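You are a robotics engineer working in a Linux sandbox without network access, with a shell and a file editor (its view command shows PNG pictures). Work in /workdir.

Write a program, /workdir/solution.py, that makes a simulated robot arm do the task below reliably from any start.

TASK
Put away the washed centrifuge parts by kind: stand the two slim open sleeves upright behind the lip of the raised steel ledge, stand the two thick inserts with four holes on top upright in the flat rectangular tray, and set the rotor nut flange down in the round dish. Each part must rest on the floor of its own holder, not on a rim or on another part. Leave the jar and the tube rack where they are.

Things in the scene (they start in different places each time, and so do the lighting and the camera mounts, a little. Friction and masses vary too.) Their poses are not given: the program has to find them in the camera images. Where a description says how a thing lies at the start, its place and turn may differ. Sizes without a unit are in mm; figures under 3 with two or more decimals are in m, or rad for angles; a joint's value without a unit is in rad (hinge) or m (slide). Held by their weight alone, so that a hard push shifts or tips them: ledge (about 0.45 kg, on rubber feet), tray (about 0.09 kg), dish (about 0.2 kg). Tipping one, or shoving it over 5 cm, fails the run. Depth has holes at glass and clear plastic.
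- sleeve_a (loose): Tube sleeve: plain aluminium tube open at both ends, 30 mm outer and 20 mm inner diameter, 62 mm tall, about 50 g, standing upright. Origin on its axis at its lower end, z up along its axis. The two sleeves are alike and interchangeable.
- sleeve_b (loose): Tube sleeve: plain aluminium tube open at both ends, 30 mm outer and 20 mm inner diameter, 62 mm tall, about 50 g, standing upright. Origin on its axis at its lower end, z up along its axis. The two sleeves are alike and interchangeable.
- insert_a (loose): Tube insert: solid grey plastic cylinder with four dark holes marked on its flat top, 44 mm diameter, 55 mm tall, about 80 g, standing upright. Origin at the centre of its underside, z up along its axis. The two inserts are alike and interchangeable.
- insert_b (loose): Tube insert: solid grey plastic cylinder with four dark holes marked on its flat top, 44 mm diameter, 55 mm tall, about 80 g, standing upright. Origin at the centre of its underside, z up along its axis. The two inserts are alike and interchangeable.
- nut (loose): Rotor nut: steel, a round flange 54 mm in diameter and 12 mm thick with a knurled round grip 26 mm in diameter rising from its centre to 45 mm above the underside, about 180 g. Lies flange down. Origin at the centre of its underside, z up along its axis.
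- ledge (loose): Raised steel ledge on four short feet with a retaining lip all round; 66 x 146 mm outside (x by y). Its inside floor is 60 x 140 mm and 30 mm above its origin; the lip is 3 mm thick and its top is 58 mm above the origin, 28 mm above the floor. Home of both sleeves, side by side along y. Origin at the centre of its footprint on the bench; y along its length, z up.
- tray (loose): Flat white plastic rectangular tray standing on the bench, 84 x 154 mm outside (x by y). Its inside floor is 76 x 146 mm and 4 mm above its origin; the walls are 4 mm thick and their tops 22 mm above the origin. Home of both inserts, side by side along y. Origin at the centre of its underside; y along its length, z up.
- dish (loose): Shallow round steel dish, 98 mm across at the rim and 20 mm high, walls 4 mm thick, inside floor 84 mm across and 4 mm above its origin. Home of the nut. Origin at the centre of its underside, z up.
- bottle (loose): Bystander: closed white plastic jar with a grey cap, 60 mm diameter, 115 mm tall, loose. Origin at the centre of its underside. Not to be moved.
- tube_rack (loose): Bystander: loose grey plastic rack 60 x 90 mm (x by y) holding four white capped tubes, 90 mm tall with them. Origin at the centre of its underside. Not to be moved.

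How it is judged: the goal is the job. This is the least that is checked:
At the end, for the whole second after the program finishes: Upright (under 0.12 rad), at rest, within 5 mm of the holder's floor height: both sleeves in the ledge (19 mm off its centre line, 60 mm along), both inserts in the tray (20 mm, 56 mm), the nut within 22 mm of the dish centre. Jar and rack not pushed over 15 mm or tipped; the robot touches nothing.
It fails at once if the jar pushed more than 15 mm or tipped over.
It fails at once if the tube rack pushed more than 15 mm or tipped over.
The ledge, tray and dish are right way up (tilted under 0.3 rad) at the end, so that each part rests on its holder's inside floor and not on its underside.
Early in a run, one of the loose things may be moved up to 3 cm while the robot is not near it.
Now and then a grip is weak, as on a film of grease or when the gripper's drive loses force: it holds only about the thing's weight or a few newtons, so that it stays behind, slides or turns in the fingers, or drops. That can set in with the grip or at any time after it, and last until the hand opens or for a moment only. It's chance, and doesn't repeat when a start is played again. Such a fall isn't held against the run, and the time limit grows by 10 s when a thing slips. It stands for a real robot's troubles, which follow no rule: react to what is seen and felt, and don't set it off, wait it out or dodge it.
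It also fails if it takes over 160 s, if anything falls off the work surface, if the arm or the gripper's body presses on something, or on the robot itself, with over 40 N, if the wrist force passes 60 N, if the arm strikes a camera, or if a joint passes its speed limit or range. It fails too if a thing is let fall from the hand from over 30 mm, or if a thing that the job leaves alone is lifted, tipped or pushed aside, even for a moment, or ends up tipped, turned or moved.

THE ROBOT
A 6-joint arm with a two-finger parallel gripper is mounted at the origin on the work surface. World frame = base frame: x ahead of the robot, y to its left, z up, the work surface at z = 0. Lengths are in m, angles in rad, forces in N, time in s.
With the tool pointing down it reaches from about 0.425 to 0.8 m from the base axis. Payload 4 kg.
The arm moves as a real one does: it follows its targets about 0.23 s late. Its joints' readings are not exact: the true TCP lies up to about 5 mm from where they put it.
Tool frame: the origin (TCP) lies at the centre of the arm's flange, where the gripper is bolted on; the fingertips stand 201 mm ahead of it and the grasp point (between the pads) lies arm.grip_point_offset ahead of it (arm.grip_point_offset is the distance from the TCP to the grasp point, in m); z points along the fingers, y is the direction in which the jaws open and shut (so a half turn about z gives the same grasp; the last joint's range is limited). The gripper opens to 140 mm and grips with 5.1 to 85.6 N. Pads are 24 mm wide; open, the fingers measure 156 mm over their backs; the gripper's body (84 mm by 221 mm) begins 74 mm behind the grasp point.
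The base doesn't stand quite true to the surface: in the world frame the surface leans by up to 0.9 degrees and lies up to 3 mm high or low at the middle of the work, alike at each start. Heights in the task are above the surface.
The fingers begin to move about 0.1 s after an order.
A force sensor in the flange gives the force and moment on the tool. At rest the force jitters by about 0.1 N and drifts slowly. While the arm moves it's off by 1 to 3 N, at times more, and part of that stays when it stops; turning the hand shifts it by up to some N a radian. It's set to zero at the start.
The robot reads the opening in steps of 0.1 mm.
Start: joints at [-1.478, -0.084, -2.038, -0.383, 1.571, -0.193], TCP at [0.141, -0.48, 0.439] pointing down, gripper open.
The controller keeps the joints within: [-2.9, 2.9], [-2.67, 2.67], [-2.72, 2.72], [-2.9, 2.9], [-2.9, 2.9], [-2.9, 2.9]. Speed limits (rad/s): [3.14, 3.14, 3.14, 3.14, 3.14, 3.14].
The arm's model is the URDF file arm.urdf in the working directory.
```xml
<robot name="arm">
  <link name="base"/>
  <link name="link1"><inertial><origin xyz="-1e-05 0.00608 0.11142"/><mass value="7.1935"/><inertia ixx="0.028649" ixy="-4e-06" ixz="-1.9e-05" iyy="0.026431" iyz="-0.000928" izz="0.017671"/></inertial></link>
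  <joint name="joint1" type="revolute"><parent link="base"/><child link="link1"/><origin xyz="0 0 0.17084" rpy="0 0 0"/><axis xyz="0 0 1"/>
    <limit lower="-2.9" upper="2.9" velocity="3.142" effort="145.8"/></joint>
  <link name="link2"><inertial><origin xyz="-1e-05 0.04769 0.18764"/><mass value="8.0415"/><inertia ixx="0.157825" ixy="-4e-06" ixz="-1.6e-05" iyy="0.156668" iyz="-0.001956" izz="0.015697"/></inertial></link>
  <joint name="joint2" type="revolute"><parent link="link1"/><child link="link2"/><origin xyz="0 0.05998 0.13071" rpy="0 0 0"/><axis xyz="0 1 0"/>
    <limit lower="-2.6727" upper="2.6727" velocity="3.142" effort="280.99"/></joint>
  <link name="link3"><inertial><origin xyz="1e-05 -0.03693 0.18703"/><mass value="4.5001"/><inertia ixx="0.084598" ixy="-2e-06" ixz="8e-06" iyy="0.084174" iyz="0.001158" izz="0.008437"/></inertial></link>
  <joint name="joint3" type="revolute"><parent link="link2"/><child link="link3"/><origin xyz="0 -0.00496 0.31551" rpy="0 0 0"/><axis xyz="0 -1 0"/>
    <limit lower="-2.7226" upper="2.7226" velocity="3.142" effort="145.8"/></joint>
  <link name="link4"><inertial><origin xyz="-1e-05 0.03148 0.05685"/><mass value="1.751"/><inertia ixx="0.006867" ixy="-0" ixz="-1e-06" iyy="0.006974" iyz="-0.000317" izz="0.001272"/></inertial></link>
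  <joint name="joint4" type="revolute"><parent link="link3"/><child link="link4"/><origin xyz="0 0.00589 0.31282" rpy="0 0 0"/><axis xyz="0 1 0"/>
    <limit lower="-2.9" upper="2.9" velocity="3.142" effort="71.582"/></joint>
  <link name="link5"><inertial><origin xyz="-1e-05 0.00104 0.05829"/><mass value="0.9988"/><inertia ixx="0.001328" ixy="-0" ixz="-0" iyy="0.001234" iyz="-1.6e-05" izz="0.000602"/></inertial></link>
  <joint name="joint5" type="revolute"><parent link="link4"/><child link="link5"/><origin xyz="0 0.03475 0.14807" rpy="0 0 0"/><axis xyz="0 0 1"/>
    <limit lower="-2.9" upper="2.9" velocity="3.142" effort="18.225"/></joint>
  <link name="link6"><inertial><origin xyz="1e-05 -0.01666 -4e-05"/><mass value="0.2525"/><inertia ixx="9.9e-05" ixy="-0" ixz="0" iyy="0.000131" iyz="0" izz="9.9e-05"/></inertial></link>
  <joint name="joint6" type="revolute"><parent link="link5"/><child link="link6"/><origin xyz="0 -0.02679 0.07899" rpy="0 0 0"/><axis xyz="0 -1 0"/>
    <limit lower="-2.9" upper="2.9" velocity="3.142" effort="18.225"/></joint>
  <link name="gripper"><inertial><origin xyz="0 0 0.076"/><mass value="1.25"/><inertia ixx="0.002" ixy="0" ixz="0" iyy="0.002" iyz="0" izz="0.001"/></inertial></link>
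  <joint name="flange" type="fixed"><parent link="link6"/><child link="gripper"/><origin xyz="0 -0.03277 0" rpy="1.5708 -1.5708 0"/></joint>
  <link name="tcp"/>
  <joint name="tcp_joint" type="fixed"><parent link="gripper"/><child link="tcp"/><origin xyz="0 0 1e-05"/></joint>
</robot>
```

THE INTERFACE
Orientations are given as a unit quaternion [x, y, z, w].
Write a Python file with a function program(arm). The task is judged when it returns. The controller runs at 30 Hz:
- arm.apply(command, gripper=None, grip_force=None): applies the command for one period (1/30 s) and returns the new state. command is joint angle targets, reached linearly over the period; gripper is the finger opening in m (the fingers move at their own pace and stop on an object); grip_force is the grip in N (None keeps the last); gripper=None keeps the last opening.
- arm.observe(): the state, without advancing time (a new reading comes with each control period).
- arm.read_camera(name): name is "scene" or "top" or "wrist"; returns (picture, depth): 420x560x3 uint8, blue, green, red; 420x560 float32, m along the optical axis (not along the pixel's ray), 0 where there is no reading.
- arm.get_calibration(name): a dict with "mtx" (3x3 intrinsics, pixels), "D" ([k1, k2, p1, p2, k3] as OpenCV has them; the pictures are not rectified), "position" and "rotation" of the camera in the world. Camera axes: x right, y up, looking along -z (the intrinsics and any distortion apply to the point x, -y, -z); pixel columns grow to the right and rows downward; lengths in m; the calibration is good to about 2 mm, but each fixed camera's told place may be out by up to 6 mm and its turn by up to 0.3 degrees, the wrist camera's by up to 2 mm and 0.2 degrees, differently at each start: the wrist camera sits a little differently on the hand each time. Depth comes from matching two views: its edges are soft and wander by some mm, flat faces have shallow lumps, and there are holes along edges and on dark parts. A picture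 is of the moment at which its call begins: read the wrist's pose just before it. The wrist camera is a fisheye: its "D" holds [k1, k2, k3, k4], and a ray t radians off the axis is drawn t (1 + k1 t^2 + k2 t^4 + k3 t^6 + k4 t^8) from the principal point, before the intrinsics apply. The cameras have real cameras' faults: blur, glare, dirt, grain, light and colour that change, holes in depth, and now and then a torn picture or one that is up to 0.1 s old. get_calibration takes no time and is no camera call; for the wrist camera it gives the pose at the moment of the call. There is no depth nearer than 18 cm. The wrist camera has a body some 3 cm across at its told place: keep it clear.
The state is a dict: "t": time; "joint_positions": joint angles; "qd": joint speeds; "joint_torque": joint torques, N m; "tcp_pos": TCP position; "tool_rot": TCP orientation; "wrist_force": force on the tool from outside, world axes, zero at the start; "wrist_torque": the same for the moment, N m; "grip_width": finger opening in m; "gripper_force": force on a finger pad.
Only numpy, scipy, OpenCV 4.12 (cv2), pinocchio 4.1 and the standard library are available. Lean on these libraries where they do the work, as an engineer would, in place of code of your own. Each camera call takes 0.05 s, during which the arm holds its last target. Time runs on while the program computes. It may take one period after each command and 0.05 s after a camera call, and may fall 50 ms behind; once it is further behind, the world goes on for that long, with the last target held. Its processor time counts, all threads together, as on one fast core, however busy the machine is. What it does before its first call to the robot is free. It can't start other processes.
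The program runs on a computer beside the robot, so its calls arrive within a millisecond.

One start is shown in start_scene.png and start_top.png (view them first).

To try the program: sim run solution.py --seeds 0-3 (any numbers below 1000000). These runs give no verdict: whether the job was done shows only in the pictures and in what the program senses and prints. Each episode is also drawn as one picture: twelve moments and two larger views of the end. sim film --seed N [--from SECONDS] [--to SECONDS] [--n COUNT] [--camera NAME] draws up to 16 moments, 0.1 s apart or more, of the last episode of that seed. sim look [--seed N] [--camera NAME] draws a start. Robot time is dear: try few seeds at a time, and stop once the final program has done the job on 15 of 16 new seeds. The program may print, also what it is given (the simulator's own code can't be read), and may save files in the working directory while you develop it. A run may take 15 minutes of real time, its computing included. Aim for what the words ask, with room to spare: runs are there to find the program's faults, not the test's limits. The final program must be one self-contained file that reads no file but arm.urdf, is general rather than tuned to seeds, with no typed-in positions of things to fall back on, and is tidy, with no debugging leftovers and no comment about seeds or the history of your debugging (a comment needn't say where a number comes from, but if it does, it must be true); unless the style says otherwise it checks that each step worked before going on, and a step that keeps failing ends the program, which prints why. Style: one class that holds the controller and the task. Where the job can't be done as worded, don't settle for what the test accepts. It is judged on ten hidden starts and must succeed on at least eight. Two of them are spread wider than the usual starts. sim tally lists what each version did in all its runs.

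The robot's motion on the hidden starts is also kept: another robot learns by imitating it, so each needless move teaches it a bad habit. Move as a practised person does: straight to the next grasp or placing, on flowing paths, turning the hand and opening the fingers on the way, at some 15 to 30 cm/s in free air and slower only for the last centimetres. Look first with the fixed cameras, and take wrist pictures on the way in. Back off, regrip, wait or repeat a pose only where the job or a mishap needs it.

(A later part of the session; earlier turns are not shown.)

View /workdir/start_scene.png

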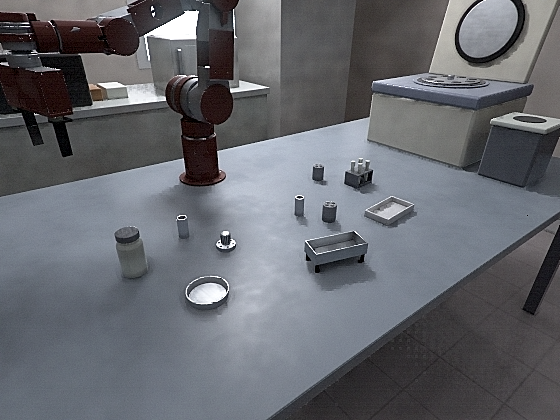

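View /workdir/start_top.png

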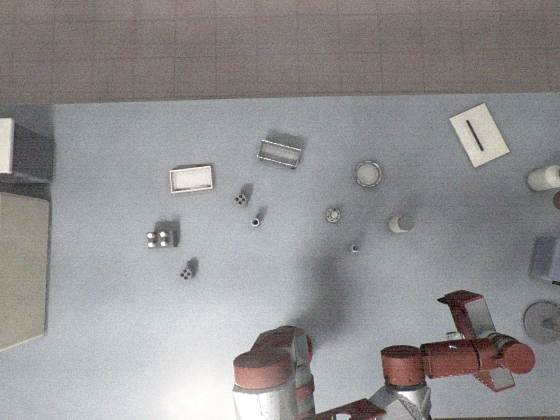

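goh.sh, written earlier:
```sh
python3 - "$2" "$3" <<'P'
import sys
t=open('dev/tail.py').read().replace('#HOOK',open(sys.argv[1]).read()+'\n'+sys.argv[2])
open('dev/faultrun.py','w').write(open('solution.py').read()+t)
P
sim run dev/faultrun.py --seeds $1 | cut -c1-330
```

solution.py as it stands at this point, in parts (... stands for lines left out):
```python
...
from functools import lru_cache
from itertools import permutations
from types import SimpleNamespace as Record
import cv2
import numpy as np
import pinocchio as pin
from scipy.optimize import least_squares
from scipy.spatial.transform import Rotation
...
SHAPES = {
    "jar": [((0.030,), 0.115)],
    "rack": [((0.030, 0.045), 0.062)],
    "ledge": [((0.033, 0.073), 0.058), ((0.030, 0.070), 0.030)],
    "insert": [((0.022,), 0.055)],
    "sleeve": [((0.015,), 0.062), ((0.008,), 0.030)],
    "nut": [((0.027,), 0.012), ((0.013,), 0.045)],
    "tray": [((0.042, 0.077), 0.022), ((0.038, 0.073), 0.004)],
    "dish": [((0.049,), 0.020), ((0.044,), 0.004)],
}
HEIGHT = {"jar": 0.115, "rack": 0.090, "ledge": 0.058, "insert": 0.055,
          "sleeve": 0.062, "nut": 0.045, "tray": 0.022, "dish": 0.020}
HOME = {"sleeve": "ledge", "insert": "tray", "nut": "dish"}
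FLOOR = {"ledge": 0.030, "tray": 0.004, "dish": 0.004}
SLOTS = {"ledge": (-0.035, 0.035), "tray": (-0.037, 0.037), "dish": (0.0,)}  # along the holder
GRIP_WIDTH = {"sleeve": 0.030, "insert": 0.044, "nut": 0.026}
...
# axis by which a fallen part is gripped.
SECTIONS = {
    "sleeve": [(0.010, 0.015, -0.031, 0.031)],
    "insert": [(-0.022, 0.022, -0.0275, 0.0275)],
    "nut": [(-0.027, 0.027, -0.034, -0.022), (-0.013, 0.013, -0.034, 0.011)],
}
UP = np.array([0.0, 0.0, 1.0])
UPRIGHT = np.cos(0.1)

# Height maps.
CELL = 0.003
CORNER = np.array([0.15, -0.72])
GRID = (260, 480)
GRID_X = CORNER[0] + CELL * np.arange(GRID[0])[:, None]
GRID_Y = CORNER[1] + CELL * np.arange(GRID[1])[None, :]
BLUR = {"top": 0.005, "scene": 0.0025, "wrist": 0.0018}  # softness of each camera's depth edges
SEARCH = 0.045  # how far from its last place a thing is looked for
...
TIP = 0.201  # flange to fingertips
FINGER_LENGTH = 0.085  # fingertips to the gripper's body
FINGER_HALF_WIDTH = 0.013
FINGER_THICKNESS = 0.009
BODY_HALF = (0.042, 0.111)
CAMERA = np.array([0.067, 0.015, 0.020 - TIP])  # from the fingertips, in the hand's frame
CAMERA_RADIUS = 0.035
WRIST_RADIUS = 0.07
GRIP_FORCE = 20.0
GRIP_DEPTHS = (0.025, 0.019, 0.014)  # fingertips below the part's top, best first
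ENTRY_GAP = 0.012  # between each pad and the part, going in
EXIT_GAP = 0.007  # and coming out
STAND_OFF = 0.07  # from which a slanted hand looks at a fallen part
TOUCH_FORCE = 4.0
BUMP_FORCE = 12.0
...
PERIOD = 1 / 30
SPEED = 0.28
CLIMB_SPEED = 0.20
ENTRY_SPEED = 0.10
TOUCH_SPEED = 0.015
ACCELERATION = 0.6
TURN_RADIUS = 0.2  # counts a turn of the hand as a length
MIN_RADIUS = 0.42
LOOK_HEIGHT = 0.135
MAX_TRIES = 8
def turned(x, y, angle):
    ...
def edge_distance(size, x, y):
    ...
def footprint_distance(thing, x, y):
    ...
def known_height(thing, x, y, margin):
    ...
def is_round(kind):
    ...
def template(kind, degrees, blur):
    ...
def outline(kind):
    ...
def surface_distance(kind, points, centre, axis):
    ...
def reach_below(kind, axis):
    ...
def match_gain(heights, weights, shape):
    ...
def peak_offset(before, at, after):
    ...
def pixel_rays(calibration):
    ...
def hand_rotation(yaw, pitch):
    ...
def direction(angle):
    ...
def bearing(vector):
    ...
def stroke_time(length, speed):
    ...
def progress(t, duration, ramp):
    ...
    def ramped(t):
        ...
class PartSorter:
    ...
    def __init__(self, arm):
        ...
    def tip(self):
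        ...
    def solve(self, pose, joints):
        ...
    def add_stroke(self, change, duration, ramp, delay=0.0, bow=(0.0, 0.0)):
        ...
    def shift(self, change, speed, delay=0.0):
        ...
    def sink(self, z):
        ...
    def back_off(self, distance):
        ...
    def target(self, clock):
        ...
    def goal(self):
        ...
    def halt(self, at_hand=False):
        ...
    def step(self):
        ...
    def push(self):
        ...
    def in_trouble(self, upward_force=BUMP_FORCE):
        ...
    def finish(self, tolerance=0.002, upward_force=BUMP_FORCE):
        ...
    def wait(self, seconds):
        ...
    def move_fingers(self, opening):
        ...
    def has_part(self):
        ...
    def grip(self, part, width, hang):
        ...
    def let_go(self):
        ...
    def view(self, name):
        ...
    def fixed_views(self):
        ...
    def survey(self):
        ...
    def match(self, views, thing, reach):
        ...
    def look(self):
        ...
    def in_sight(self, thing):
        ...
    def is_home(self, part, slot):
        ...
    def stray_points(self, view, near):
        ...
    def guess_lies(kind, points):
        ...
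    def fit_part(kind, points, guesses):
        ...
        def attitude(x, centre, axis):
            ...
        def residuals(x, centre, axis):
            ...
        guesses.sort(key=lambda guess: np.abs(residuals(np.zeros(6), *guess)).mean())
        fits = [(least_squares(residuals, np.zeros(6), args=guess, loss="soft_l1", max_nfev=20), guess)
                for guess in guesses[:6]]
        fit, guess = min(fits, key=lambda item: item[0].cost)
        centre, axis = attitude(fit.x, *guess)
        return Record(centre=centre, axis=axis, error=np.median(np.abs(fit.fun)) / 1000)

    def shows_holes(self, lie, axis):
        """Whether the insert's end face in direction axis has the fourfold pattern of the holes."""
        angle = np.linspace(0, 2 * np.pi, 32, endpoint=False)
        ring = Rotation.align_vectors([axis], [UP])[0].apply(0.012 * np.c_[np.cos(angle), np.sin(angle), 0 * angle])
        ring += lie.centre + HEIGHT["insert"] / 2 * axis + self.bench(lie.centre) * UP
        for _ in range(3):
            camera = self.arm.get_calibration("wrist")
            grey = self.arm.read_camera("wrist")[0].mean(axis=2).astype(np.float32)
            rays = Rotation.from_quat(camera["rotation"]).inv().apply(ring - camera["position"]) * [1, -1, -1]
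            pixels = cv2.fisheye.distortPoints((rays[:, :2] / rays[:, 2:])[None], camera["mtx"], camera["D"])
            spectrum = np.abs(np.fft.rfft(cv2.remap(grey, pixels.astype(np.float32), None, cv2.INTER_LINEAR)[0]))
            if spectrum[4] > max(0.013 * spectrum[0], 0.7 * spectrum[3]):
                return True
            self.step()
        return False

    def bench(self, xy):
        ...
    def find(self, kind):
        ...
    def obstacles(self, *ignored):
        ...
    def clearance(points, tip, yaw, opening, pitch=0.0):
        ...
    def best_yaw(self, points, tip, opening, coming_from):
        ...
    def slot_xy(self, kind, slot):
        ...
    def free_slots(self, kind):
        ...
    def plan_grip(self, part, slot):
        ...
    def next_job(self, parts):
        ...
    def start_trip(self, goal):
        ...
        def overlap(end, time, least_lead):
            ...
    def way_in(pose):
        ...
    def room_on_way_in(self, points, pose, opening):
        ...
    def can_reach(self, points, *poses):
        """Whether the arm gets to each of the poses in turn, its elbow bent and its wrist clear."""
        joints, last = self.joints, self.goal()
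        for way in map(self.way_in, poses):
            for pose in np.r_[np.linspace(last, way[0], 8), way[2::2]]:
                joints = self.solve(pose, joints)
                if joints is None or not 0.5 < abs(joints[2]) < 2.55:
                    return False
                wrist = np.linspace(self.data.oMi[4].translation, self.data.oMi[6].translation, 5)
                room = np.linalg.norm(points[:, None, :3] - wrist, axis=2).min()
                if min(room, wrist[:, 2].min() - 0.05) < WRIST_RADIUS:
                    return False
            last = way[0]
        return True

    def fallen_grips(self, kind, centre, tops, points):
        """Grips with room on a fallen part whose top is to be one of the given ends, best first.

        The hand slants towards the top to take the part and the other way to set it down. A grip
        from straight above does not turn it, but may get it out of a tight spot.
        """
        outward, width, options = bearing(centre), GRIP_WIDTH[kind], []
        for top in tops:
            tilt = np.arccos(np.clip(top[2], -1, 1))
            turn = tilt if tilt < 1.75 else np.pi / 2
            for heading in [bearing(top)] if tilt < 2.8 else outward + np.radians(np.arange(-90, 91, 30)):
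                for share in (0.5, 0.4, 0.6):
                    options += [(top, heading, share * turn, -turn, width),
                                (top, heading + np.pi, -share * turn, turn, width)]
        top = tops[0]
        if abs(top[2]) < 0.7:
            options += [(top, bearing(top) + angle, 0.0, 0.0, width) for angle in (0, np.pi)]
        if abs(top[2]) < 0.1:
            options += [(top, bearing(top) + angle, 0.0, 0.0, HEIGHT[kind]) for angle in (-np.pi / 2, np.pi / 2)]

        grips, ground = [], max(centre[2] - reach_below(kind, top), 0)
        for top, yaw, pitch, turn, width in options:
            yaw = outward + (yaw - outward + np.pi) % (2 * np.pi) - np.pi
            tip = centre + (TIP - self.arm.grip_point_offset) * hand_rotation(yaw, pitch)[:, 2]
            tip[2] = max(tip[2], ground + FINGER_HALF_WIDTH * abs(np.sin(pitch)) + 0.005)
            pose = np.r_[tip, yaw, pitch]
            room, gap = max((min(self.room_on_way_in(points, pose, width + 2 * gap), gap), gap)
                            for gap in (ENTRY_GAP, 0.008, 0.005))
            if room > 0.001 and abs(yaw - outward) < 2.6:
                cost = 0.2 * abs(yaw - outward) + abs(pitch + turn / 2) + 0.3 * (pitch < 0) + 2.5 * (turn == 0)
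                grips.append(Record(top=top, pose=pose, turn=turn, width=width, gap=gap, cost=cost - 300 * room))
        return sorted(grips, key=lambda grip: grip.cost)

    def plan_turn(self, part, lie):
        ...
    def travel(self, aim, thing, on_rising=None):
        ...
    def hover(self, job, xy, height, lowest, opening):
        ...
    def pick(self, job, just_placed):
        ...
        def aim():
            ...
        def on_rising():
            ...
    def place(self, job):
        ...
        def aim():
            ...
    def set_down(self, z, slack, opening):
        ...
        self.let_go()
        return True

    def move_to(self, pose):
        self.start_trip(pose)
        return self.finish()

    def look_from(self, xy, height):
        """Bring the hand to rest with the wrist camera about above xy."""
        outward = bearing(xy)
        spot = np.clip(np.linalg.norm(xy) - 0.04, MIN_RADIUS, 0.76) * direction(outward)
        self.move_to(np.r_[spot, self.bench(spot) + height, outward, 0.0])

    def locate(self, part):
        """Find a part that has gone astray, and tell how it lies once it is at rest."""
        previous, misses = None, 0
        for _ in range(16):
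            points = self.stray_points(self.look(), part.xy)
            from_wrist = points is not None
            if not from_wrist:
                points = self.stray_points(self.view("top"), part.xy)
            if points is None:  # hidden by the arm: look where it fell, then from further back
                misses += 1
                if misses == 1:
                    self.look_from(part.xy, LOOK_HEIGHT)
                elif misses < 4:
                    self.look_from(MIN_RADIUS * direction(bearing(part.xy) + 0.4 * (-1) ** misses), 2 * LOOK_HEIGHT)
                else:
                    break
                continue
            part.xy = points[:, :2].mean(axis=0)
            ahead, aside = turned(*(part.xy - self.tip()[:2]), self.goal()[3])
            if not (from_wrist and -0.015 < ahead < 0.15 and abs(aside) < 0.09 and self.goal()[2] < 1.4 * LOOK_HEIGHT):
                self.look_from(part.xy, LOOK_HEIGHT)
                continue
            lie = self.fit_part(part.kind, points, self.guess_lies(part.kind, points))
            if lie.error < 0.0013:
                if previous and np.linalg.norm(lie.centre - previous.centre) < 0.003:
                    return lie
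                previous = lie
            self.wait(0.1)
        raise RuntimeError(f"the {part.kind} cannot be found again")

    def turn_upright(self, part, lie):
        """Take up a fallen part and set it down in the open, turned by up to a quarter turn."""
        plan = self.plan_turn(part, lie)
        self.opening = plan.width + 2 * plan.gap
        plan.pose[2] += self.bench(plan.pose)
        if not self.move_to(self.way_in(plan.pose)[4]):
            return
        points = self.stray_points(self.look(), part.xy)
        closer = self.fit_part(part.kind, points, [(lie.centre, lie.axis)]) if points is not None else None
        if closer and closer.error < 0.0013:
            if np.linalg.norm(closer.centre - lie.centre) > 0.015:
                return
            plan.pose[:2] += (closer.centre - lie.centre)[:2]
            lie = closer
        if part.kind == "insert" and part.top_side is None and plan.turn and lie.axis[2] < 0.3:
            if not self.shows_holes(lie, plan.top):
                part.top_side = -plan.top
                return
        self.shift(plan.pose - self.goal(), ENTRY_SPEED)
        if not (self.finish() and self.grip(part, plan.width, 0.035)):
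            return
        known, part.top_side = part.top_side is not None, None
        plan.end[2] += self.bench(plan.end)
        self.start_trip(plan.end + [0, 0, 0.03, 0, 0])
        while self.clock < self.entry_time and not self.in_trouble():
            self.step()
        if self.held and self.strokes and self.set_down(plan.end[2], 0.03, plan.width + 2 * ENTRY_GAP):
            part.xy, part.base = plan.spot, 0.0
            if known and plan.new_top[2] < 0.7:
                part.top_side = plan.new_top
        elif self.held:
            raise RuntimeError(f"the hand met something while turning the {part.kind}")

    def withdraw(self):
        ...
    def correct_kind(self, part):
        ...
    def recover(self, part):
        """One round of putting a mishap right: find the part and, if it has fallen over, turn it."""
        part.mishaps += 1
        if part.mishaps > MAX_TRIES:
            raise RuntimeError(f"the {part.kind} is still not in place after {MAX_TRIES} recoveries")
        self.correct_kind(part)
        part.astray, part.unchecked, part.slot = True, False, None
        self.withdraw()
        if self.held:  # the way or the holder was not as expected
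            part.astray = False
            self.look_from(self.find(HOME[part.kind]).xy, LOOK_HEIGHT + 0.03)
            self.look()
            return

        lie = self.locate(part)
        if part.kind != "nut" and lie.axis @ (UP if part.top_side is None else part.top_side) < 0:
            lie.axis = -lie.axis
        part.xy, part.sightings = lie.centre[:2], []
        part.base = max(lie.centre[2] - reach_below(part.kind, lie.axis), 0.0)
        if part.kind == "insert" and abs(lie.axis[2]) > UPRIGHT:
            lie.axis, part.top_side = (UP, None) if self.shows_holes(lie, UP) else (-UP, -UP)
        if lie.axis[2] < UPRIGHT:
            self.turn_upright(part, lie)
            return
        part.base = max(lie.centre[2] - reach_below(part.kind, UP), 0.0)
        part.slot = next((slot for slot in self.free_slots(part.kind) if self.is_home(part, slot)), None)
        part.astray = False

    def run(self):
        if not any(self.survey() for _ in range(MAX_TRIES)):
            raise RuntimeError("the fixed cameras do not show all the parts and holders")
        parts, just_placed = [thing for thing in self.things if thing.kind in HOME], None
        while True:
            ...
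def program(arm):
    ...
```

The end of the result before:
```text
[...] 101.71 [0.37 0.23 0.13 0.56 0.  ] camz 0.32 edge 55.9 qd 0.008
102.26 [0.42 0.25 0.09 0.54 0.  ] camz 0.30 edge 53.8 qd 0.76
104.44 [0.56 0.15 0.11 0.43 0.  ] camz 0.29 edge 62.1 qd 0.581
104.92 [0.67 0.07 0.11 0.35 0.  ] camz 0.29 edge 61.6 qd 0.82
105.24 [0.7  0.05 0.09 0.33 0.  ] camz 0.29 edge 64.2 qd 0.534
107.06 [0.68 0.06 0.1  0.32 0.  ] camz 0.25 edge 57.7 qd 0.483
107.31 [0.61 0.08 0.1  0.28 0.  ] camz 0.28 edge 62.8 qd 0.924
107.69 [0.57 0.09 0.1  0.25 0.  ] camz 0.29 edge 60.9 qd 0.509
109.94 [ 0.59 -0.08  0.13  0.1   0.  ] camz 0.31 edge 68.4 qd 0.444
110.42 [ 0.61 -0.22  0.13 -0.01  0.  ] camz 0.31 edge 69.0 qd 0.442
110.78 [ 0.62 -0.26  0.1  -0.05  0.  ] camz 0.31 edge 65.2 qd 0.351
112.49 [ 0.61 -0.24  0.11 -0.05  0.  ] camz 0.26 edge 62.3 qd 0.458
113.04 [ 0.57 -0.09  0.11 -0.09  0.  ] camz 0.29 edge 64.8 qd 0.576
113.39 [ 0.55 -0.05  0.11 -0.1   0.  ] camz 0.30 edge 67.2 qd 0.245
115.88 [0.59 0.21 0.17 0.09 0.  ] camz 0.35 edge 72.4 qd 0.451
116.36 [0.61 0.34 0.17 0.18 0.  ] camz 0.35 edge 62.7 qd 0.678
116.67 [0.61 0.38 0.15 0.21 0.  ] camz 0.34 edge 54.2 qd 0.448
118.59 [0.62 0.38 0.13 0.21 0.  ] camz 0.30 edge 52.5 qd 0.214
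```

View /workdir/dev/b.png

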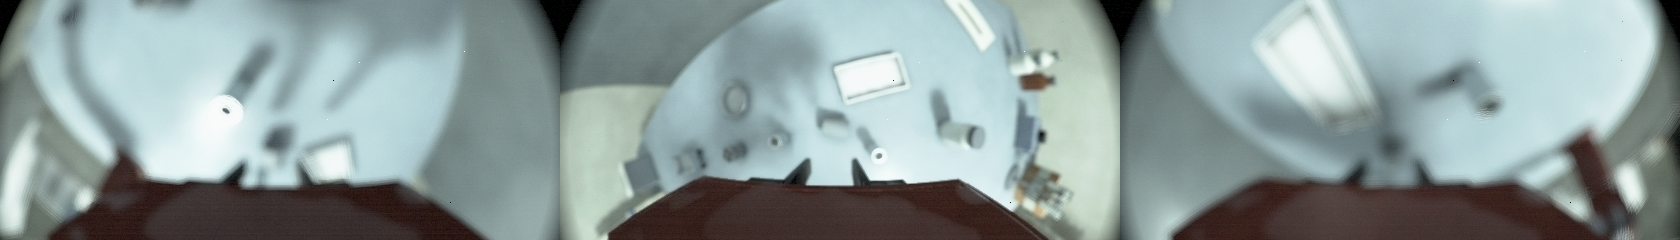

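```bash
cd /workdir; cat > dev/edit4.py <<'E'
s=open('solution.py').read()
def rep(a,b):
    global s
    assert s.count(a)==1,(s.count(a),a)
    s=s.replace(a,b)
def between(a,b,new):
    global s
    i=s.index(a);j=s.index(b,i);s=s[:i]+new+s[j:]
between('''        if part.kind == "insert" and part.top_side is None and plan.turn''','''        self.shift(plan.pose - self.goal()''','')
rep("            lie = closer\n","")
between("    def shows_holes(","        for _ in range(3):",'''    def shows_holes(self, part):
        """Whether the upper face of a standing insert has the fourfold pattern of the holes."""
        ring = 0.012 * direction(np.linspace(0, 2 * np.pi, 32, endpoint=False)).T + part.xy
        ring = np.c_[ring, np.full(len(ring), self.bench(part.xy) + part.base + HEIGHT["insert"])]
''')
rep("if spectrum[4] > max(0.013 * spectrum[0], 0.7 * spectrum[3]):","if spectrum[4] > 0.011 * spectrum[0]:")
between("        part.xy, part.sightings = lie.centre[:2], []","    def run(",'''        part.xy, part.sightings = lie.centre[:2], []
        standing = abs(lie.axis[2]) > UPRIGHT
        if standing:
            lie.axis = np.sign(lie.axis[2]) * UP
        base = lie.centre[2] - reach_below(part.kind, lie.axis)
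        support = max(float(known_height(thing, *part.xy, 0.0)) for thing in self.things if not thing.astray)
        part.base = support if abs(base - support) < 0.006 else max(base, 0.0)
        if standing and part.kind == "insert":
            lie.axis, part.top_side = (UP, None) if self.shows_holes(part) else (-UP, -UP)
        if lie.axis[2] < UPRIGHT or np.linalg.norm(part.xy) < MIN_RADIUS:
            self.turn_upright(part, lie)
        else:
            part.slot = next((slot for slot in self.free_slots(part.kind) if self.is_home(part, slot)), None)
            part.astray = False

''')
rep("np.cos(0.1)","np.cos(0.14)\nGOOD_FIT = 0.0018  # median distance of a part's points from its fitted surface")
s=s.replace("error < 0.0013","error < GOOD_FIT")
between("        top = tops[0]\n","        grips, ground =",'''        top = tops[0]
        for pitch in (0.0, 0.6):  # the slant reaches nearer to the robot's base
            if top[2] > UPRIGHT:
                options += [(top, outward + angle, pitch, 0.0, width) for angle in (0, -0.6, 0.6)]
            if abs(top[2]) < 0.7:
                options += [(top, bearing(top) + angle, pitch, 0.0, width) for angle in (0, np.pi)]
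            if abs(top[2]) < 0.1:
                options += [(top, bearing(top) + angle, pitch, 0.0, HEIGHT[kind]) for angle in (-np.pi / 2, np.pi / 2)]

''')
rep('''A grip
        from straight above does not turn it, but may get it out of a tight spot.''','''Failing
        that, a grip that does not turn it may still get it out of an awkward spot.''')
rep("0.5 < abs(joints[2]) < 2.55","0.5 < abs(joints[2]) < 2.6")
rep('''    def look_from(self, xy, height):
        """Bring the hand to rest with the wrist camera about above xy."""
        outward = bearing(xy)
        spot = np.clip(np.linalg.norm(xy) - 0.04, MIN_RADIUS, 0.76) * direction(outward)
        self.move_to(np.r_[spot, self.bench(spot) + height, outward, 0.0])
''','''    def viewpoint(self, xy, height):
        """The pose with the wrist camera about above xy, or as near as the arm gets."""
        spot = np.clip(np.linalg.norm(xy) - 0.04, MIN_RADIUS - 0.025, 0.76) * direction(bearing(xy))
        return np.r_[spot, self.bench(spot) + height, bearing(xy), 0.0]

    def look_from(self, xy, height):
        self.move_to(self.viewpoint(xy, height))
''')
rep('''            if not (from_wrist and -0.015 < ahead < 0.15 and abs(aside) < 0.09 and self.goal()[2] < 1.4 * LOOK_HEIGHT):
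''','''            framed = -0.015 < ahead < 0.15 and abs(aside) < 0.09 and self.goal()[2] < 1.4 * LOOK_HEIGHT
            best_there_is = np.linalg.norm((self.viewpoint(part.xy, LOOK_HEIGHT) - self.goal())[:3]) < 0.02
            if not (from_wrist and (framed or best_there_is)):
''')
open('solution.py','w').write(s)
E
python3 dev/edit4.py
cat > dev/hook_slide.py <<'E'
_sink=Dev.sink
def _s(s,z): return _sink(s,z+(0.015 if s.held is None else 0))
Dev.sink=_s
E
sh dev/goh.sh 12 dev/hook_drop.py "KINDS=('insert',);WHEN=lambda s:np.linalg.norm(s.velocity[:2])>.2" | grep -v survey
sh dev/goh.sh 14-16 dev/hook_drop.py "KINDS=('sleeve','insert','nut');WHEN=lambda s:np.linalg.norm(s.goal()[:2]-s.tip()[:2])<.03 and s.tip()[2]>.07 and len(s.strokes)>0" | grep -v survey
sh dev/goh.sh 17 dev/hook_slide.py "VERBOSE=True" | grep -v survey
```

```text
seed 12: ran (70.03 s, 1.03 s of it while the program computed)
  peaks (forces smoothed over 0.04 s; joint_speed as a share of its limit): {'wrist_N': 14.13, 'joint_speed': 0.6}
  printed:
    data/run_9295
    4.47 INJECT drop insert [ 0.5067 -0.2048  0.1225]
    4.81 PLACE insert -> False tip [ 0.5278 -0.1225  0.1351] yaw -0.65 w 39.5 
    7.39 LOOK_FROM  -> None tip [ 0.4091 -0.1329  0.1394] yaw -0.31 w 58.0 
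    7.54 LOCATE insert -> centre=[ 0.441 -0.145  0.021] axis=[0.574 0.819 0.017] error=0.0006 tip [ 0.409  -0.1329  0.1384] yaw -0.31 w 58.0 
    7.54 PLAN_TURN insert -> top=[-0.574 -0.819 -0.017] pose=[ 0.445 -0.138  0.014 -2.182  0.794] turn=-1.587 width=0.044 gap=0.012 cost=-3.227 spot=[ 0.461 -0.133] new_top=[-0. -0.  1.] end=[ 0.456 -0.137  0.019 -2.374 -0.794] tip [ 0.409  -0.1329  0.1384] yaw -0.31 w 58.0 
    15.47 TURN_UPRIGHT insert -> None tip [ 0.4562 -0.1372  0.0207] yaw -2.37 w 65.1 
    19.53 LOOK_FROM  -> None tip [ 0.4181 -0.1259  0.1388] yaw -0.29 w 69.1 
    19.73 LOCATE insert -> centre=[ 0.453 -0.14   0.027] axis=[-0.018 -0.009  1.   ] error=0.0006 tip [ 0.418  -0.1259  0.1376] yaw -0.29 w 69.1 
    20.08 SHOWS_HOLES insert -> False tip [ 0.4178 -0.1258  0.137 ] yaw -0.29 w 69.1 
    20.08 PLAN_TURN insert -> top=[-0. -0. -1.] pose=[ 0.451 -0.132  0.019 -1.348  0.785] turn=-1.571 width=0.044 gap=0.012 cost=-3.391 spot=[ 0.461 -0.133] new_top=[-0.276 -0.961 -0.   ] end=[ 0.459 -0.141  0.014 -1.851 -0.785] tip [ 0.4178 -0.1258  0.137 ] yaw -0.29 w 69.1 
    27.43 TURN_UPRIGHT insert -> None tip [ 0.4605 -0.1404  0.0155] yaw -1.85 w 65.4 
    31.06 LOOK_FROM  -> None tip [ 0.422  -0.1291  0.1386] yaw -0.30 w 69.4 
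    31.21 LOCATE insert -> centre=[ 0.461 -0.134  0.021] axis=[0.242 0.97  0.017] error=0.0004 tip [ 0.4223 -0.1292  0.1377] yaw -0.30 w 69.4 
    31.21 PLAN_TURN insert -> top=[-0.242 -0.97  -0.017] pose=[ 0.463 -0.126  0.014 -1.815  0.794] turn=-1.588 width=0.044 gap=0.012 cost=-3.293 spot=[ 0.461 -0.133] new_top=[ 0. -0.  1.] end=[ 0.459 -0.139  0.019 -1.851 -0.794] tip [ 0.4223 -0.1292  0.1377] yaw -0.30 w 69.4 
    38.83 TURN_UPRIGHT insert -> None tip [ 0.4606 -0.1391  0.022 ] yaw -1.85 w 65.4 
    42.46 LOOK_FROM  -> None tip [ 0.4217 -0.1277  0.1387] yaw -0.29 w 69.4 
    42.66 LOCATE insert -> centre=[ 0.462 -0.132  0.027] axis=[0.022 0.016 1.   ] error=0.0006 tip [ 0.422  -0.1278  0.1376] yaw -0.29 w 69.4 
    42.66 SHOWS_HOLES insert -> True tip [ 0.422  -0.1278  0.1376] yaw -0.29 w 69.4 
    47.51 PLACE insert -> True tip [0.6341 0.2208 0.0351] yaw -0.01 w 56.2 
    52.14 PLACE insert -> True tip [0.6267 0.2937 0.0347] yaw 0.18 w 56.2 
    58.01 PLACE sleeve -> True tip [ 0.6822 -0.1539  0.0701] yaw -0.05 w 42.1 
    62.86 PLACE sleeve -> True tip [ 0.6999 -0.2218  0.0695] yaw -0.22 w 42.3 
    67.91 PLACE nut -> True tip [ 0.7144 -0.009   0.0267] yaw -0.10 w 38.3 
    68.58 DONE
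    68.58 low pad force at [[12.1667, 2.8352469837670924, 0.043491], [57.1083, 4.020548406260787, 0.028776000000000003]]
seed 12 drawn, picture: /workdir/pics/film_48_12.png
1 run
seed 14: ran (119.4 s, 2.57 s of it while the program computed)
  peaks (forces smoothed over 0.04 s; joint_speed as a share of its limit): {'wrist_N': 17.12, 'joint_speed': 0.58}
  printed:
    data/run_60991
    4.58 INJECT drop sleeve [ 0.5847 -0.3053  0.1405]
    4.96 SET_DOWN  -> False tip [ 0.6124 -0.309   0.1299] yaw -0.64 w 25.4 dz 62.2
    4.96 PLACE sleeve -> False tip [ 0.6124 -0.309   0.1299] yaw -0.64 w 25.4 
    6.85 LOCATE sleeve -> centre=[ 0.627 -0.269  0.045] axis=[ 0.234  0.972 -0.016] error=0.0006 tip [ 0.6135 -0.3088  0.135 ] yaw -0.64 w 44.0 
    6.85 PLAN_TURN sleeve -> top=[-0.234 -0.972  0.016] pose=[ 0.627 -0.269  0.034 -0.236  0.   ] turn=0.0 width=0.062 gap=0.012 cost=-1.066 spot=[ 0.451 -0.165] new_top=[-0.343 -0.939  0.016] end=[ 0.451 -0.165  0.005 -0.35   0.   ] tip [ 0.6135 -0.3088  0.135 ] yaw -0.64 w 44.0 
    12.81 TURN_UPRIGHT sleeve -> None tip [ 0.4519 -0.1653  0.0037] yaw -0.35 w 83.4 
    14.34 LOCATE sleeve -> centre=[ 0.452 -0.168  0.014] axis=[0.348 0.937 0.003] error=0.0005 tip [ 0.4513 -0.1649  0.1342] yaw -0.35 w 87.4 
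    14.34 PLAN_TURN sleeve -> top=[-0.348 -0.937 -0.003] pose=[ 0.455 -0.16   0.014 -1.927  0.787] turn=-1.573 width=0.03 gap=0.012 cost=-3.286 spot=[ 0.424 -0.226] new_top=[ 0. -0.  1.] end=[ 0.424 -0.226  0.023 -2.061 -0.787] tip [ 0.4513 -0.1649  0.1342] yaw -0.35 w 87.4 
    22.23 TURN_UPRIGHT sleeve -> None tip [ 0.4247 -0.226   0.0216] yaw -2.06 w 51.1 
    25.82 LOOK_FROM  -> None tip [ 0.3892 -0.2077  0.1365] yaw -0.49 w 55.2 
    26.02 LOCATE sleeve -> centre=[ 0.424 -0.226  0.03 ] axis=[-0.021 -0.035  0.999] error=0.0007 tip [ 0.3894 -0.2078  0.1354] yaw -0.49 w 55.2 
    30.30 PLACE sleeve -> True tip [ 0.6133 -0.3097  0.0665] yaw -0.47 w 42.1 
    34.05 INJECT drop nut [ 0.602  -0.019   0.0934]
    34.43 SET_DOWN  -> False tip [0.6102 0.0018 0.0703] yaw -0.17 w 21.4 dz 45.7
    34.43 PLACE nut -> False tip [0.6102 0.0018 0.0703] yaw -0.17 w 21.4 
    37.25 LOOK_FROM  -> None tip [0.5519 0.0161 0.1373] yaw 0.03 w 40.0 
    37.47 LOCATE nut -> centre=[0.586 0.021 0.038] axis=[0.008 0.002 1.   ] error=0.0007 tip [0.5525 0.0162 0.1361] yaw 0.03 w 40.0 
    39.48 PLACE nut -> False tip [0.5863 0.0206 0.0485] yaw 0.03 w 19.0 
    40.92 LOCATE nut -> centre=[0.587 0.019 0.038] axis=[0.011 0.002 1.   ] error=0.0007 tip [0.5871 0.0199 0.1342] yaw 0.03 w 40.0 
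    44.17 PLACE nut -> True tip [0.5972 0.0095 0.0292] yaw 0.02 w 38.3 
    48.32 INJECT drop insert [0.6489 0.1626 0.1154]
    48.70 SET_DOWN  -> False tip [0.6661 0.184  0.0815] yaw 0.10 w 39.5 dz 47.4
    48.70 PLACE insert -> False tip [0.6661 0.184  0.0815] yaw 0.10 w 39.5 
    50.25 LOCATE insert -> centre=[0.692 0.257 0.025] axis=[-0.55   0.835 -0.006] error=0.0004 tip [0.6676 0.1857 0.1342] yaw 0.10 w 58.0 
    50.25 PLAN_TURN insert -> top=[-0.55   0.835 -0.006] pose=[0.697 0.25  0.017 2.154 0.789] turn=-1.577 width=0.044 gap=0.005 cost=-0.24 spot=[0.549 0.401] new_top=[-0. -0.  1.] end=[ 0.545  0.407  0.019  2.201 -0.789] tip [0.6676 0.1857 0.1342] yaw 0.10 w 58.0 
    54.38 TURN_UPRIGHT insert -> None tip [0.7013 0.2555 0.0285] yaw 2.15 w 54.0 
    58.42 LOOK_FROM  -> None tip [0.6642 0.2419 0.1368] yaw 0.35 w 58.0 
    58.57 LOCATE insert -> centre=[0.699 0.255 0.025] axis=[-0.495  0.869 -0.012] error=0.0005 tip [0.6639 0.2418 0.1357] yaw 0.35 w 58.0 
    58.57 PLAN_TURN insert -> top=[ 0.495 -0.869  0.012] pose=[ 0.699  0.255  0.014 -1.053  0.   ] turn=0.0 width=0.044 gap=0.005 cost=2.219 spot=[0.549 0.401] new_top=[ 0.589 -0.808  0.012] end=[ 0.549  0.401  0.011 -0.941  0.   ] tip [0.6639 0.2418 0.1357] yaw 0.35 w 58.0 
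    64.83 TURN_UPRIGHT insert -> None tip [0.5497 0.4008 0.0078] yaw -0.94 w 65.3 
    66.31 LOCATE insert -> centre=[0.551 0.401 0.021] axis=[-0.562  0.827 -0.004] error=0.0005 tip [0.5496 0.4007 0.1342] yaw -0.94 w 69.3 
    66.31 PLAN_TURN insert -> top=[ 0.562 -0.827  0.004] pose=[ 0.546  0.408  0.014 -0.974  0.783] turn=-1.566 width=0.044 gap=0.012 cost=-3.279 spot=[0.6  0.32] new_top=[-0. -0.  1.] end=[ 0.603  0.314  0.019 -1.081 -0.783] tip [0.5496 0.4007 0.1342] yaw -0.94 w 69.3 
    73.50 TURN_UPRIGHT insert -> None tip [0.6035 0.3142 0.0164] yaw -1.08 w 65.3 
    77.13 LOOK_FROM  -> None tip [0.569  0.2958 0.1362] yaw 0.48 w 69.3 
    77.34 LOCATE insert -> centre=[0.6   0.321 0.027] axis=[-0.005 -0.009  1.   ] error=0.0006 tip [0.5695 0.2959 0.1351] yaw 0.48 w 69.3 
    77.70 SHOWS_HOLES insert -> False tip [0.5694 0.2959 0.1344] yaw 0.48 w 69.3 
    77.70 PLAN_TURN insert -> top=[-0. -0. -1.] pose=[0.604 0.314 0.019 2.062 0.785] turn=-1.571 width=0.044 gap=0.012 cost=-3.286 spot=[ 0.469 -0.1  ] new_top=[0.208 0.978 0.   ] end=[ 0.471 -0.092  0.014  1.361 -0.785] tip [0.5694 0.2959 0.1344] yaw 0.48 w 69.3 
    86.48 TURN_UPRIGHT insert -> None tip [ 0.4715 -0.0923  0.0125] yaw 1.36 w 65.3 
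    90.15 LOOK_FROM  -> None tip [ 0.433  -0.085   0.1378] yaw -0.19 w 69.3 
    90.30 LOCATE insert -> centre=[ 0.47  -0.104  0.021] axis=[ 0.232  0.973 -0.016] error=0.0006 tip [ 0.4332 -0.0849  0.1368] yaw -0.19 w 69.3 
    90.30 PLAN_TURN insert -> top=[ 0.232  0.973 -0.016] pose=[ 0.468 -0.112  0.014  1.336  0.793] turn=-1.587 width=0.044 gap=0.012 cost=-3.289 spot=[ 0.469 -0.1  ] new_top=[-0.  0.  1.] end=[ 0.471 -0.093  0.019  1.361 -0.793] tip [ 0.4332 -0.0849  0.1368] yaw -0.19 w 69.3 
    97.88 TURN_UPRIGHT insert -> None tip [ 0.471  -0.0935  0.0192] yaw 1.36 w 65.3 
    101.55 LOOK_FROM  -> None tip [ 0.4322 -0.0858  0.1363] yaw -0.20 w 69.3 
    101.75 LOCATE insert -> centre=[ 0.47  -0.103  0.028] axis=[-0.004 -0.006  1.   ] error=0.0007 tip [ 0.4322 -0.0857  0.1353] yaw -0.20 w 69.3 
    101.75 SHOWS_HOLES insert -> True tip [ 0.4322 -0.0857  0.1353] yaw -0.20 w 69.3 
    106.50 PLACE insert -> True tip [0.6671 0.1865 0.0326] yaw 0.01 w 56.2 
    111.03 PLACE insert -> True tip [0.6946 0.2534 0.0334] yaw 0.26 w 56.2 
    117.20 PLACE sleeve -> True tip [ 0.6309 -0.2449  0.0665] yaw -0.02 w 42.4 
    117.87 DONE
    117.87 low pad force at [[34.7, 0.38016732050778046, 0.031719000000000004], [61.8583, 0.12451083517134975, 0.053955]]
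seed 15: ran (86.78 s, 1.68 s of it while the program computed)
  peaks (forces smoothed over 0.04 s; joint_speed as a share of its limit): {'wrist_N': 23.05, 'joint_speed': 0.56}
  printed:
    data/run_17066
    5.28 INJECT drop sleeve [ 0.6748 -0.0655  0.1454]
    5.67 SET_DOWN  -> False tip [ 0.6985 -0.0535  0.1259] yaw -0.42 w 25.4 dz 57.1
    5.67 PLACE sleeve -> False tip [ 0.6985 -0.0535  0.1259] yaw -0.42 w 25.4 
    7.10 LOCATE sleeve -> centre=[ 0.694 -0.007  0.049] axis=[-0.356  0.934 -0.023] error=0.0009 tip [ 0.7003 -0.0523  0.1346] yaw -0.42 w 44.0 
    7.10 PLAN_TURN sleeve -> top=[ 0.356 -0.934  0.023] pose=[ 0.694 -0.007  0.039  0.364  0.   ] turn=0.0 width=0.062 gap=0.008 cost=0.175 spot=[ 0.654 -0.188] new_top=[-0.276 -0.961  0.023] end=[ 0.654 -0.188  0.005 -0.28   0.   ] tip [ 0.7003 -0.0523  0.1346] yaw -0.42 w 44.0 
    13.04 TURN_UPRIGHT sleeve -> None tip [ 0.6531 -0.1886  0.01  ] yaw -0.28 w 83.6 
    14.53 LOCATE sleeve -> centre=[ 0.655 -0.188  0.014] axis=[ 0.311  0.95  -0.002] error=0.0005 tip [ 0.6525 -0.1887  0.1342] yaw -0.28 w 87.6 
    14.53 PLAN_TURN sleeve -> top=[-0.311 -0.95   0.002] pose=[ 0.658 -0.181  0.014 -1.888  0.784] turn=-1.569 width=0.03 gap=0.012 cost=-3.278 spot=[ 0.639 -0.233] new_top=[-0. -0.  1.] end=[ 0.639 -0.233  0.023 -1.921 -0.784] tip [ 0.6525 -0.1887  0.1342] yaw -0.28 w 87.6 
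    19.13 TURN_UPRIGHT sleeve -> None tip [ 0.6585 -0.1812  0.0318] yaw -1.89 w 20.8 
    23.13 LOOK_FROM  -> None tip [ 0.6213 -0.1715  0.1392] yaw -0.27 w 44.0 
    23.28 LOCATE sleeve -> centre=[ 0.657 -0.187  0.014] axis=[0.296 0.955 0.005] error=0.0006 tip [ 0.6211 -0.1713  0.1383] yaw -0.27 w 44.0 
    23.28 PLAN_TURN sleeve -> top=[-0.296 -0.955 -0.005] pose=[ 0.659 -0.179  0.014 -1.871  0.788] turn=-1.576 width=0.03 gap=0.012 cost=-3.281 spot=[ 0.639 -0.233] new_top=[0. 0. 1.] end=[ 0.639 -0.233  0.023 -1.921 -0.788] tip [ 0.6211 -0.1713  0.1383] yaw -0.27 w 44.0 
    31.12 TURN_UPRIGHT sleeve -> None tip [ 0.6393 -0.2327  0.0232] yaw -1.92 w 51.1 
    34.65 LOOK_FROM  -> None tip [ 0.6025 -0.2197  0.1391] yaw -0.35 w 55.2 
    34.80 LOCATE sleeve -> centre=[ 0.64  -0.233  0.03 ] axis=[ 0.013 -0.004  1.   ] error=0.0007 tip [ 0.6029 -0.2199  0.1383] yaw -0.35 w 55.2 
    38.55 INJECT drop nut [ 0.5699 -0.3346  0.0908]
    38.93 SET_DOWN  -> False tip [ 0.5782 -0.3587  0.0736] yaw -1.08 w 21.5 dz 48.0
    38.93 PLACE nut -> False tip [ 0.5782 -0.3587  0.0736] yaw -1.08 w 21.5 
    40.55 LOCATE nut -> centre=[ 0.557 -0.36   0.038] axis=[ 0.    -0.009  1.   ] error=0.0007 tip [ 0.5783 -0.3603  0.1342] yaw -1.08 w 40.0 
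    44.02 PLACE nut -> True tip [ 0.573  -0.3605  0.032 ] yaw -1.08 w 38.3 
    49.03 PLACE sleeve -> True tip [ 0.6992 -0.0519  0.0676] yaw -0.42 w 42.4 
    53.23 INJECT drop insert [0.6183 0.1371 0.1031]
    53.62 SET_DOWN  -> False tip [0.637  0.1573 0.0826] yaw -0.02 w 39.5 dz 47.6
    53.62 PLACE insert -> False tip [0.637  0.1573 0.0826] yaw -0.02 w 39.5 
    55.18 LOCATE insert -> centre=[0.641 0.219 0.025] axis=[-0.254  0.967  0.   ] error=0.0005 tip [0.639  0.159  0.1343] yaw -0.02 w 58.0 
    55.18 PLAN_TURN insert -> top=[ 0.254 -0.967 -0.   ] pose=[ 0.639  0.227  0.018 -1.314  0.786] turn=-1.571 width=0.044 gap=0.012 cost=-1.224 spot=[0.515 0.073] new_top=[ 0. -0.  1.] end=[ 0.516  0.065  0.019 -1.431 -0.786] tip [0.639  0.159  0.1343] yaw -0.02 w 58.0 
    63.17 TURN_UPRIGHT insert -> None tip [0.5194 0.066  0.0407] yaw -1.43 w 66.1 
    66.71 LOOK_FROM  -> None tip [0.4801 0.0608 0.1391] yaw 0.13 w 70.1 
    67.13 LOCATE insert -> centre=[0.513 0.09  0.028] axis=[-0.041  0.139  0.989] error=0.0007 tip [0.4805 0.0608 0.1375] yaw 0.13 w 70.1 
    67.13 PLAN_TURN insert -> top=[-0.041  0.139  0.989] pose=[0.513 0.089 0.016 1.854 0.073] turn=-0.145 width=0.044 gap=0.012 cost=-3.264 spot=[0.509 0.108] new_top=[ 0. -0.  1.] end=[ 0.508  0.109  0.016  1.781 -0.073] tip [0.4805 0.0608 0.1375] yaw 0.13 w 70.1 
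    71.29 TURN_UPRIGHT insert -> None tip [0.5136 0.0891 0.017 ] yaw 1.85 w 2.6 
    75.26 LOOK_FROM  -> None tip [0.4743 0.0824 0.1375] yaw 0.17 w 58.0 
    76.89 LOOK_FROM  -> None tip [0.5651 0.0174 0.1371] yaw 0.03 w 58.0 
    77.26 LOOK_FROM  -> None tip [0.5659 0.0171 0.1362] yaw 0.03 w 58.0 
    79.42 LOOK_FROM  -> None tip [0.359  0.1643 0.2737] yaw 0.43 w 58.0 
    81.89 LOOK_FROM  -> None tip [ 0.3683 -0.1424  0.2741] yaw -0.37 w 58.0 
    83.71 LOOK_FROM  -> None tip [0.484  0.0607 0.1378] yaw 0.12 w 58.0 
    85.24 LOOK_FROM  -> None tip [0.5684 0.0156 0.1373] yaw 0.03 w 58.0 
    85.24 Stopped: the insert cannot be found again
    85.24 low pad force at [[18.9333, 2.40589675733645, 0.028776000000000003], [71.4583, 0.03802298180289654, 0.007957]]
seed 16: ran (25.48 s, 0.88 s of it while the program computed)
  peaks (forces smoothed over 0.04 s; joint_speed as a share of its limit): {'wrist_N': 9.42, 'joint_speed': 0.5}
  printed:
    data/run_283586
    5.21 INJECT drop sleeve [ 0.6192 -0.2452  0.164 ]
    5.64 SET_DOWN  -> False tip [ 0.6429 -0.2299  0.124 ] yaw -0.62 w 15.8 dz 54.2
    5.64 PLACE sleeve -> False tip [ 0.6429 -0.2299  0.124 ] yaw -0.62 w 15.8 
    6.70 LOCATE sleeve -> centre=[ 0.648 -0.196  0.044] axis=[-0.056  0.998  0.003] error=0.0006 tip [ 0.6447 -0.2136  0.1342] yaw -0.62 w 44.0 
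    6.70 PLAN_TURN sleeve -> top=[-0.056  0.998  0.003] pose=[ 0.648 -0.196  0.034  0.056  0.   ] turn=0.0 width=0.062 gap=0.008 cost=0.385 spot=[ 0.599 -0.042] new_top=[0.559 0.829 0.003] end=[ 0.599 -0.042  0.005 -0.594  0.   ] tip [ 0.6447 -0.2136  0.1342] yaw -0.62 w 44.0 
    12.68 TURN_UPRIGHT sleeve -> None tip [ 0.599  -0.0421  0.0055] yaw -0.59 w 83.4 
    14.22 LOCATE sleeve -> centre=[ 0.6   -0.042  0.014] axis=[ 0.56   0.829 -0.003] error=0.0006 tip [ 0.5988 -0.042   0.1343] yaw -0.59 w 87.4 
    14.22 PLAN_TURN sleeve -> top=[ 0.56   0.829 -0.003] pose=[ 0.596 -0.048  0.014  0.977  0.787] turn=-1.574 width=0.03 gap=0.012 cost=-3.391 spot=[ 0.479 -0.034] new_top=[ 0. -0.  1.] end=[ 0.478 -0.034  0.023  0.977 -0.787] tip [ 0.5988 -0.042   0.1343] yaw -0.59 w 87.4 
    22.32 TURN_UPRIGHT sleeve -> None tip [ 0.4797 -0.0352  0.0221] yaw 0.98 w 51.1 
    24.18 Stopped: the path leaves the arm's reach
seed 14 drawn, picture: /workdir/pics/film_51_14.png
seed 15 drawn, picture: /workdir/pics/film_51_15.png
seed 16 drawn, picture: /workdir/pics/film_51_16.png
3 run
seed 17: ran (31.26 s, 0.53 s of it while the program computed)
  peaks (forces smoothed over 0.04 s; joint_speed as a share of its limit): {'wrist_N': 26.71, 'joint_speed': 0.3}
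  printed:
    data/run_60421
    3.11 PICK nut -> True tip [ 0.3357 -0.2684  0.0374] yaw -0.94 w 24.6 
    6.33 SET_DOWN  -> True tip [ 0.6173 -0.0658  0.0372] yaw -0.54 w 38.2 dz 11.0
    6.33 PLACE nut -> True tip [ 0.6173 -0.0658  0.0372] yaw -0.54 w 38.2 
    8.57 PICK insert -> True tip [ 0.4652 -0.0337  0.0486] yaw -0.33 w 42.7 
    11.56 SET_DOWN  -> True tip [ 0.5799 -0.2724  0.0462] yaw -0.35 w 56.1 dz 9.5
    11.56 PLACE insert -> True tip [ 0.5799 -0.2724  0.0462] yaw -0.35 w 56.1 
    13.53 PICK sleeve -> True tip [ 0.5098 -0.206   0.056 ] yaw -0.38 w 29.3 
    16.91 SET_DOWN  -> True tip [0.5976 0.2075 0.0833] yaw -0.01 w 42.3 dz 15.0
    16.91 PLACE sleeve -> True tip [0.5976 0.2075 0.0833] yaw -0.01 w 42.3 
    19.24 PICK sleeve -> True tip [0.5282 0.0218 0.0555] yaw 0.04 w 28.3 
    22.32 SET_DOWN  -> True tip [0.581  0.2768 0.0791] yaw 0.27 w 42.1 dz 11.2
    22.32 PLACE sleeve -> True tip [0.581  0.2768 0.0791] yaw 0.27 w 42.1 
    24.71 PICK insert -> True tip [0.3928 0.3143 0.0469] yaw 0.50 w 42.7 
    29.19 SET_DOWN  -> True tip [ 0.5969 -0.3448  0.0476] yaw 0.17 w 56.1 dz 10.7
    29.19 PLACE insert -> True tip [ 0.5969 -0.3448  0.0476] yaw 0.17 w 56.1 
    29.86 DONE
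    29.86 low pad force at [[8.8417, 11.443393082190596, 0.043055], [10.7583, 11.389846058655166, 0.043055]]
seed 17 drawn, picture: /workdir/pics/film_52_17.png
1 run
```

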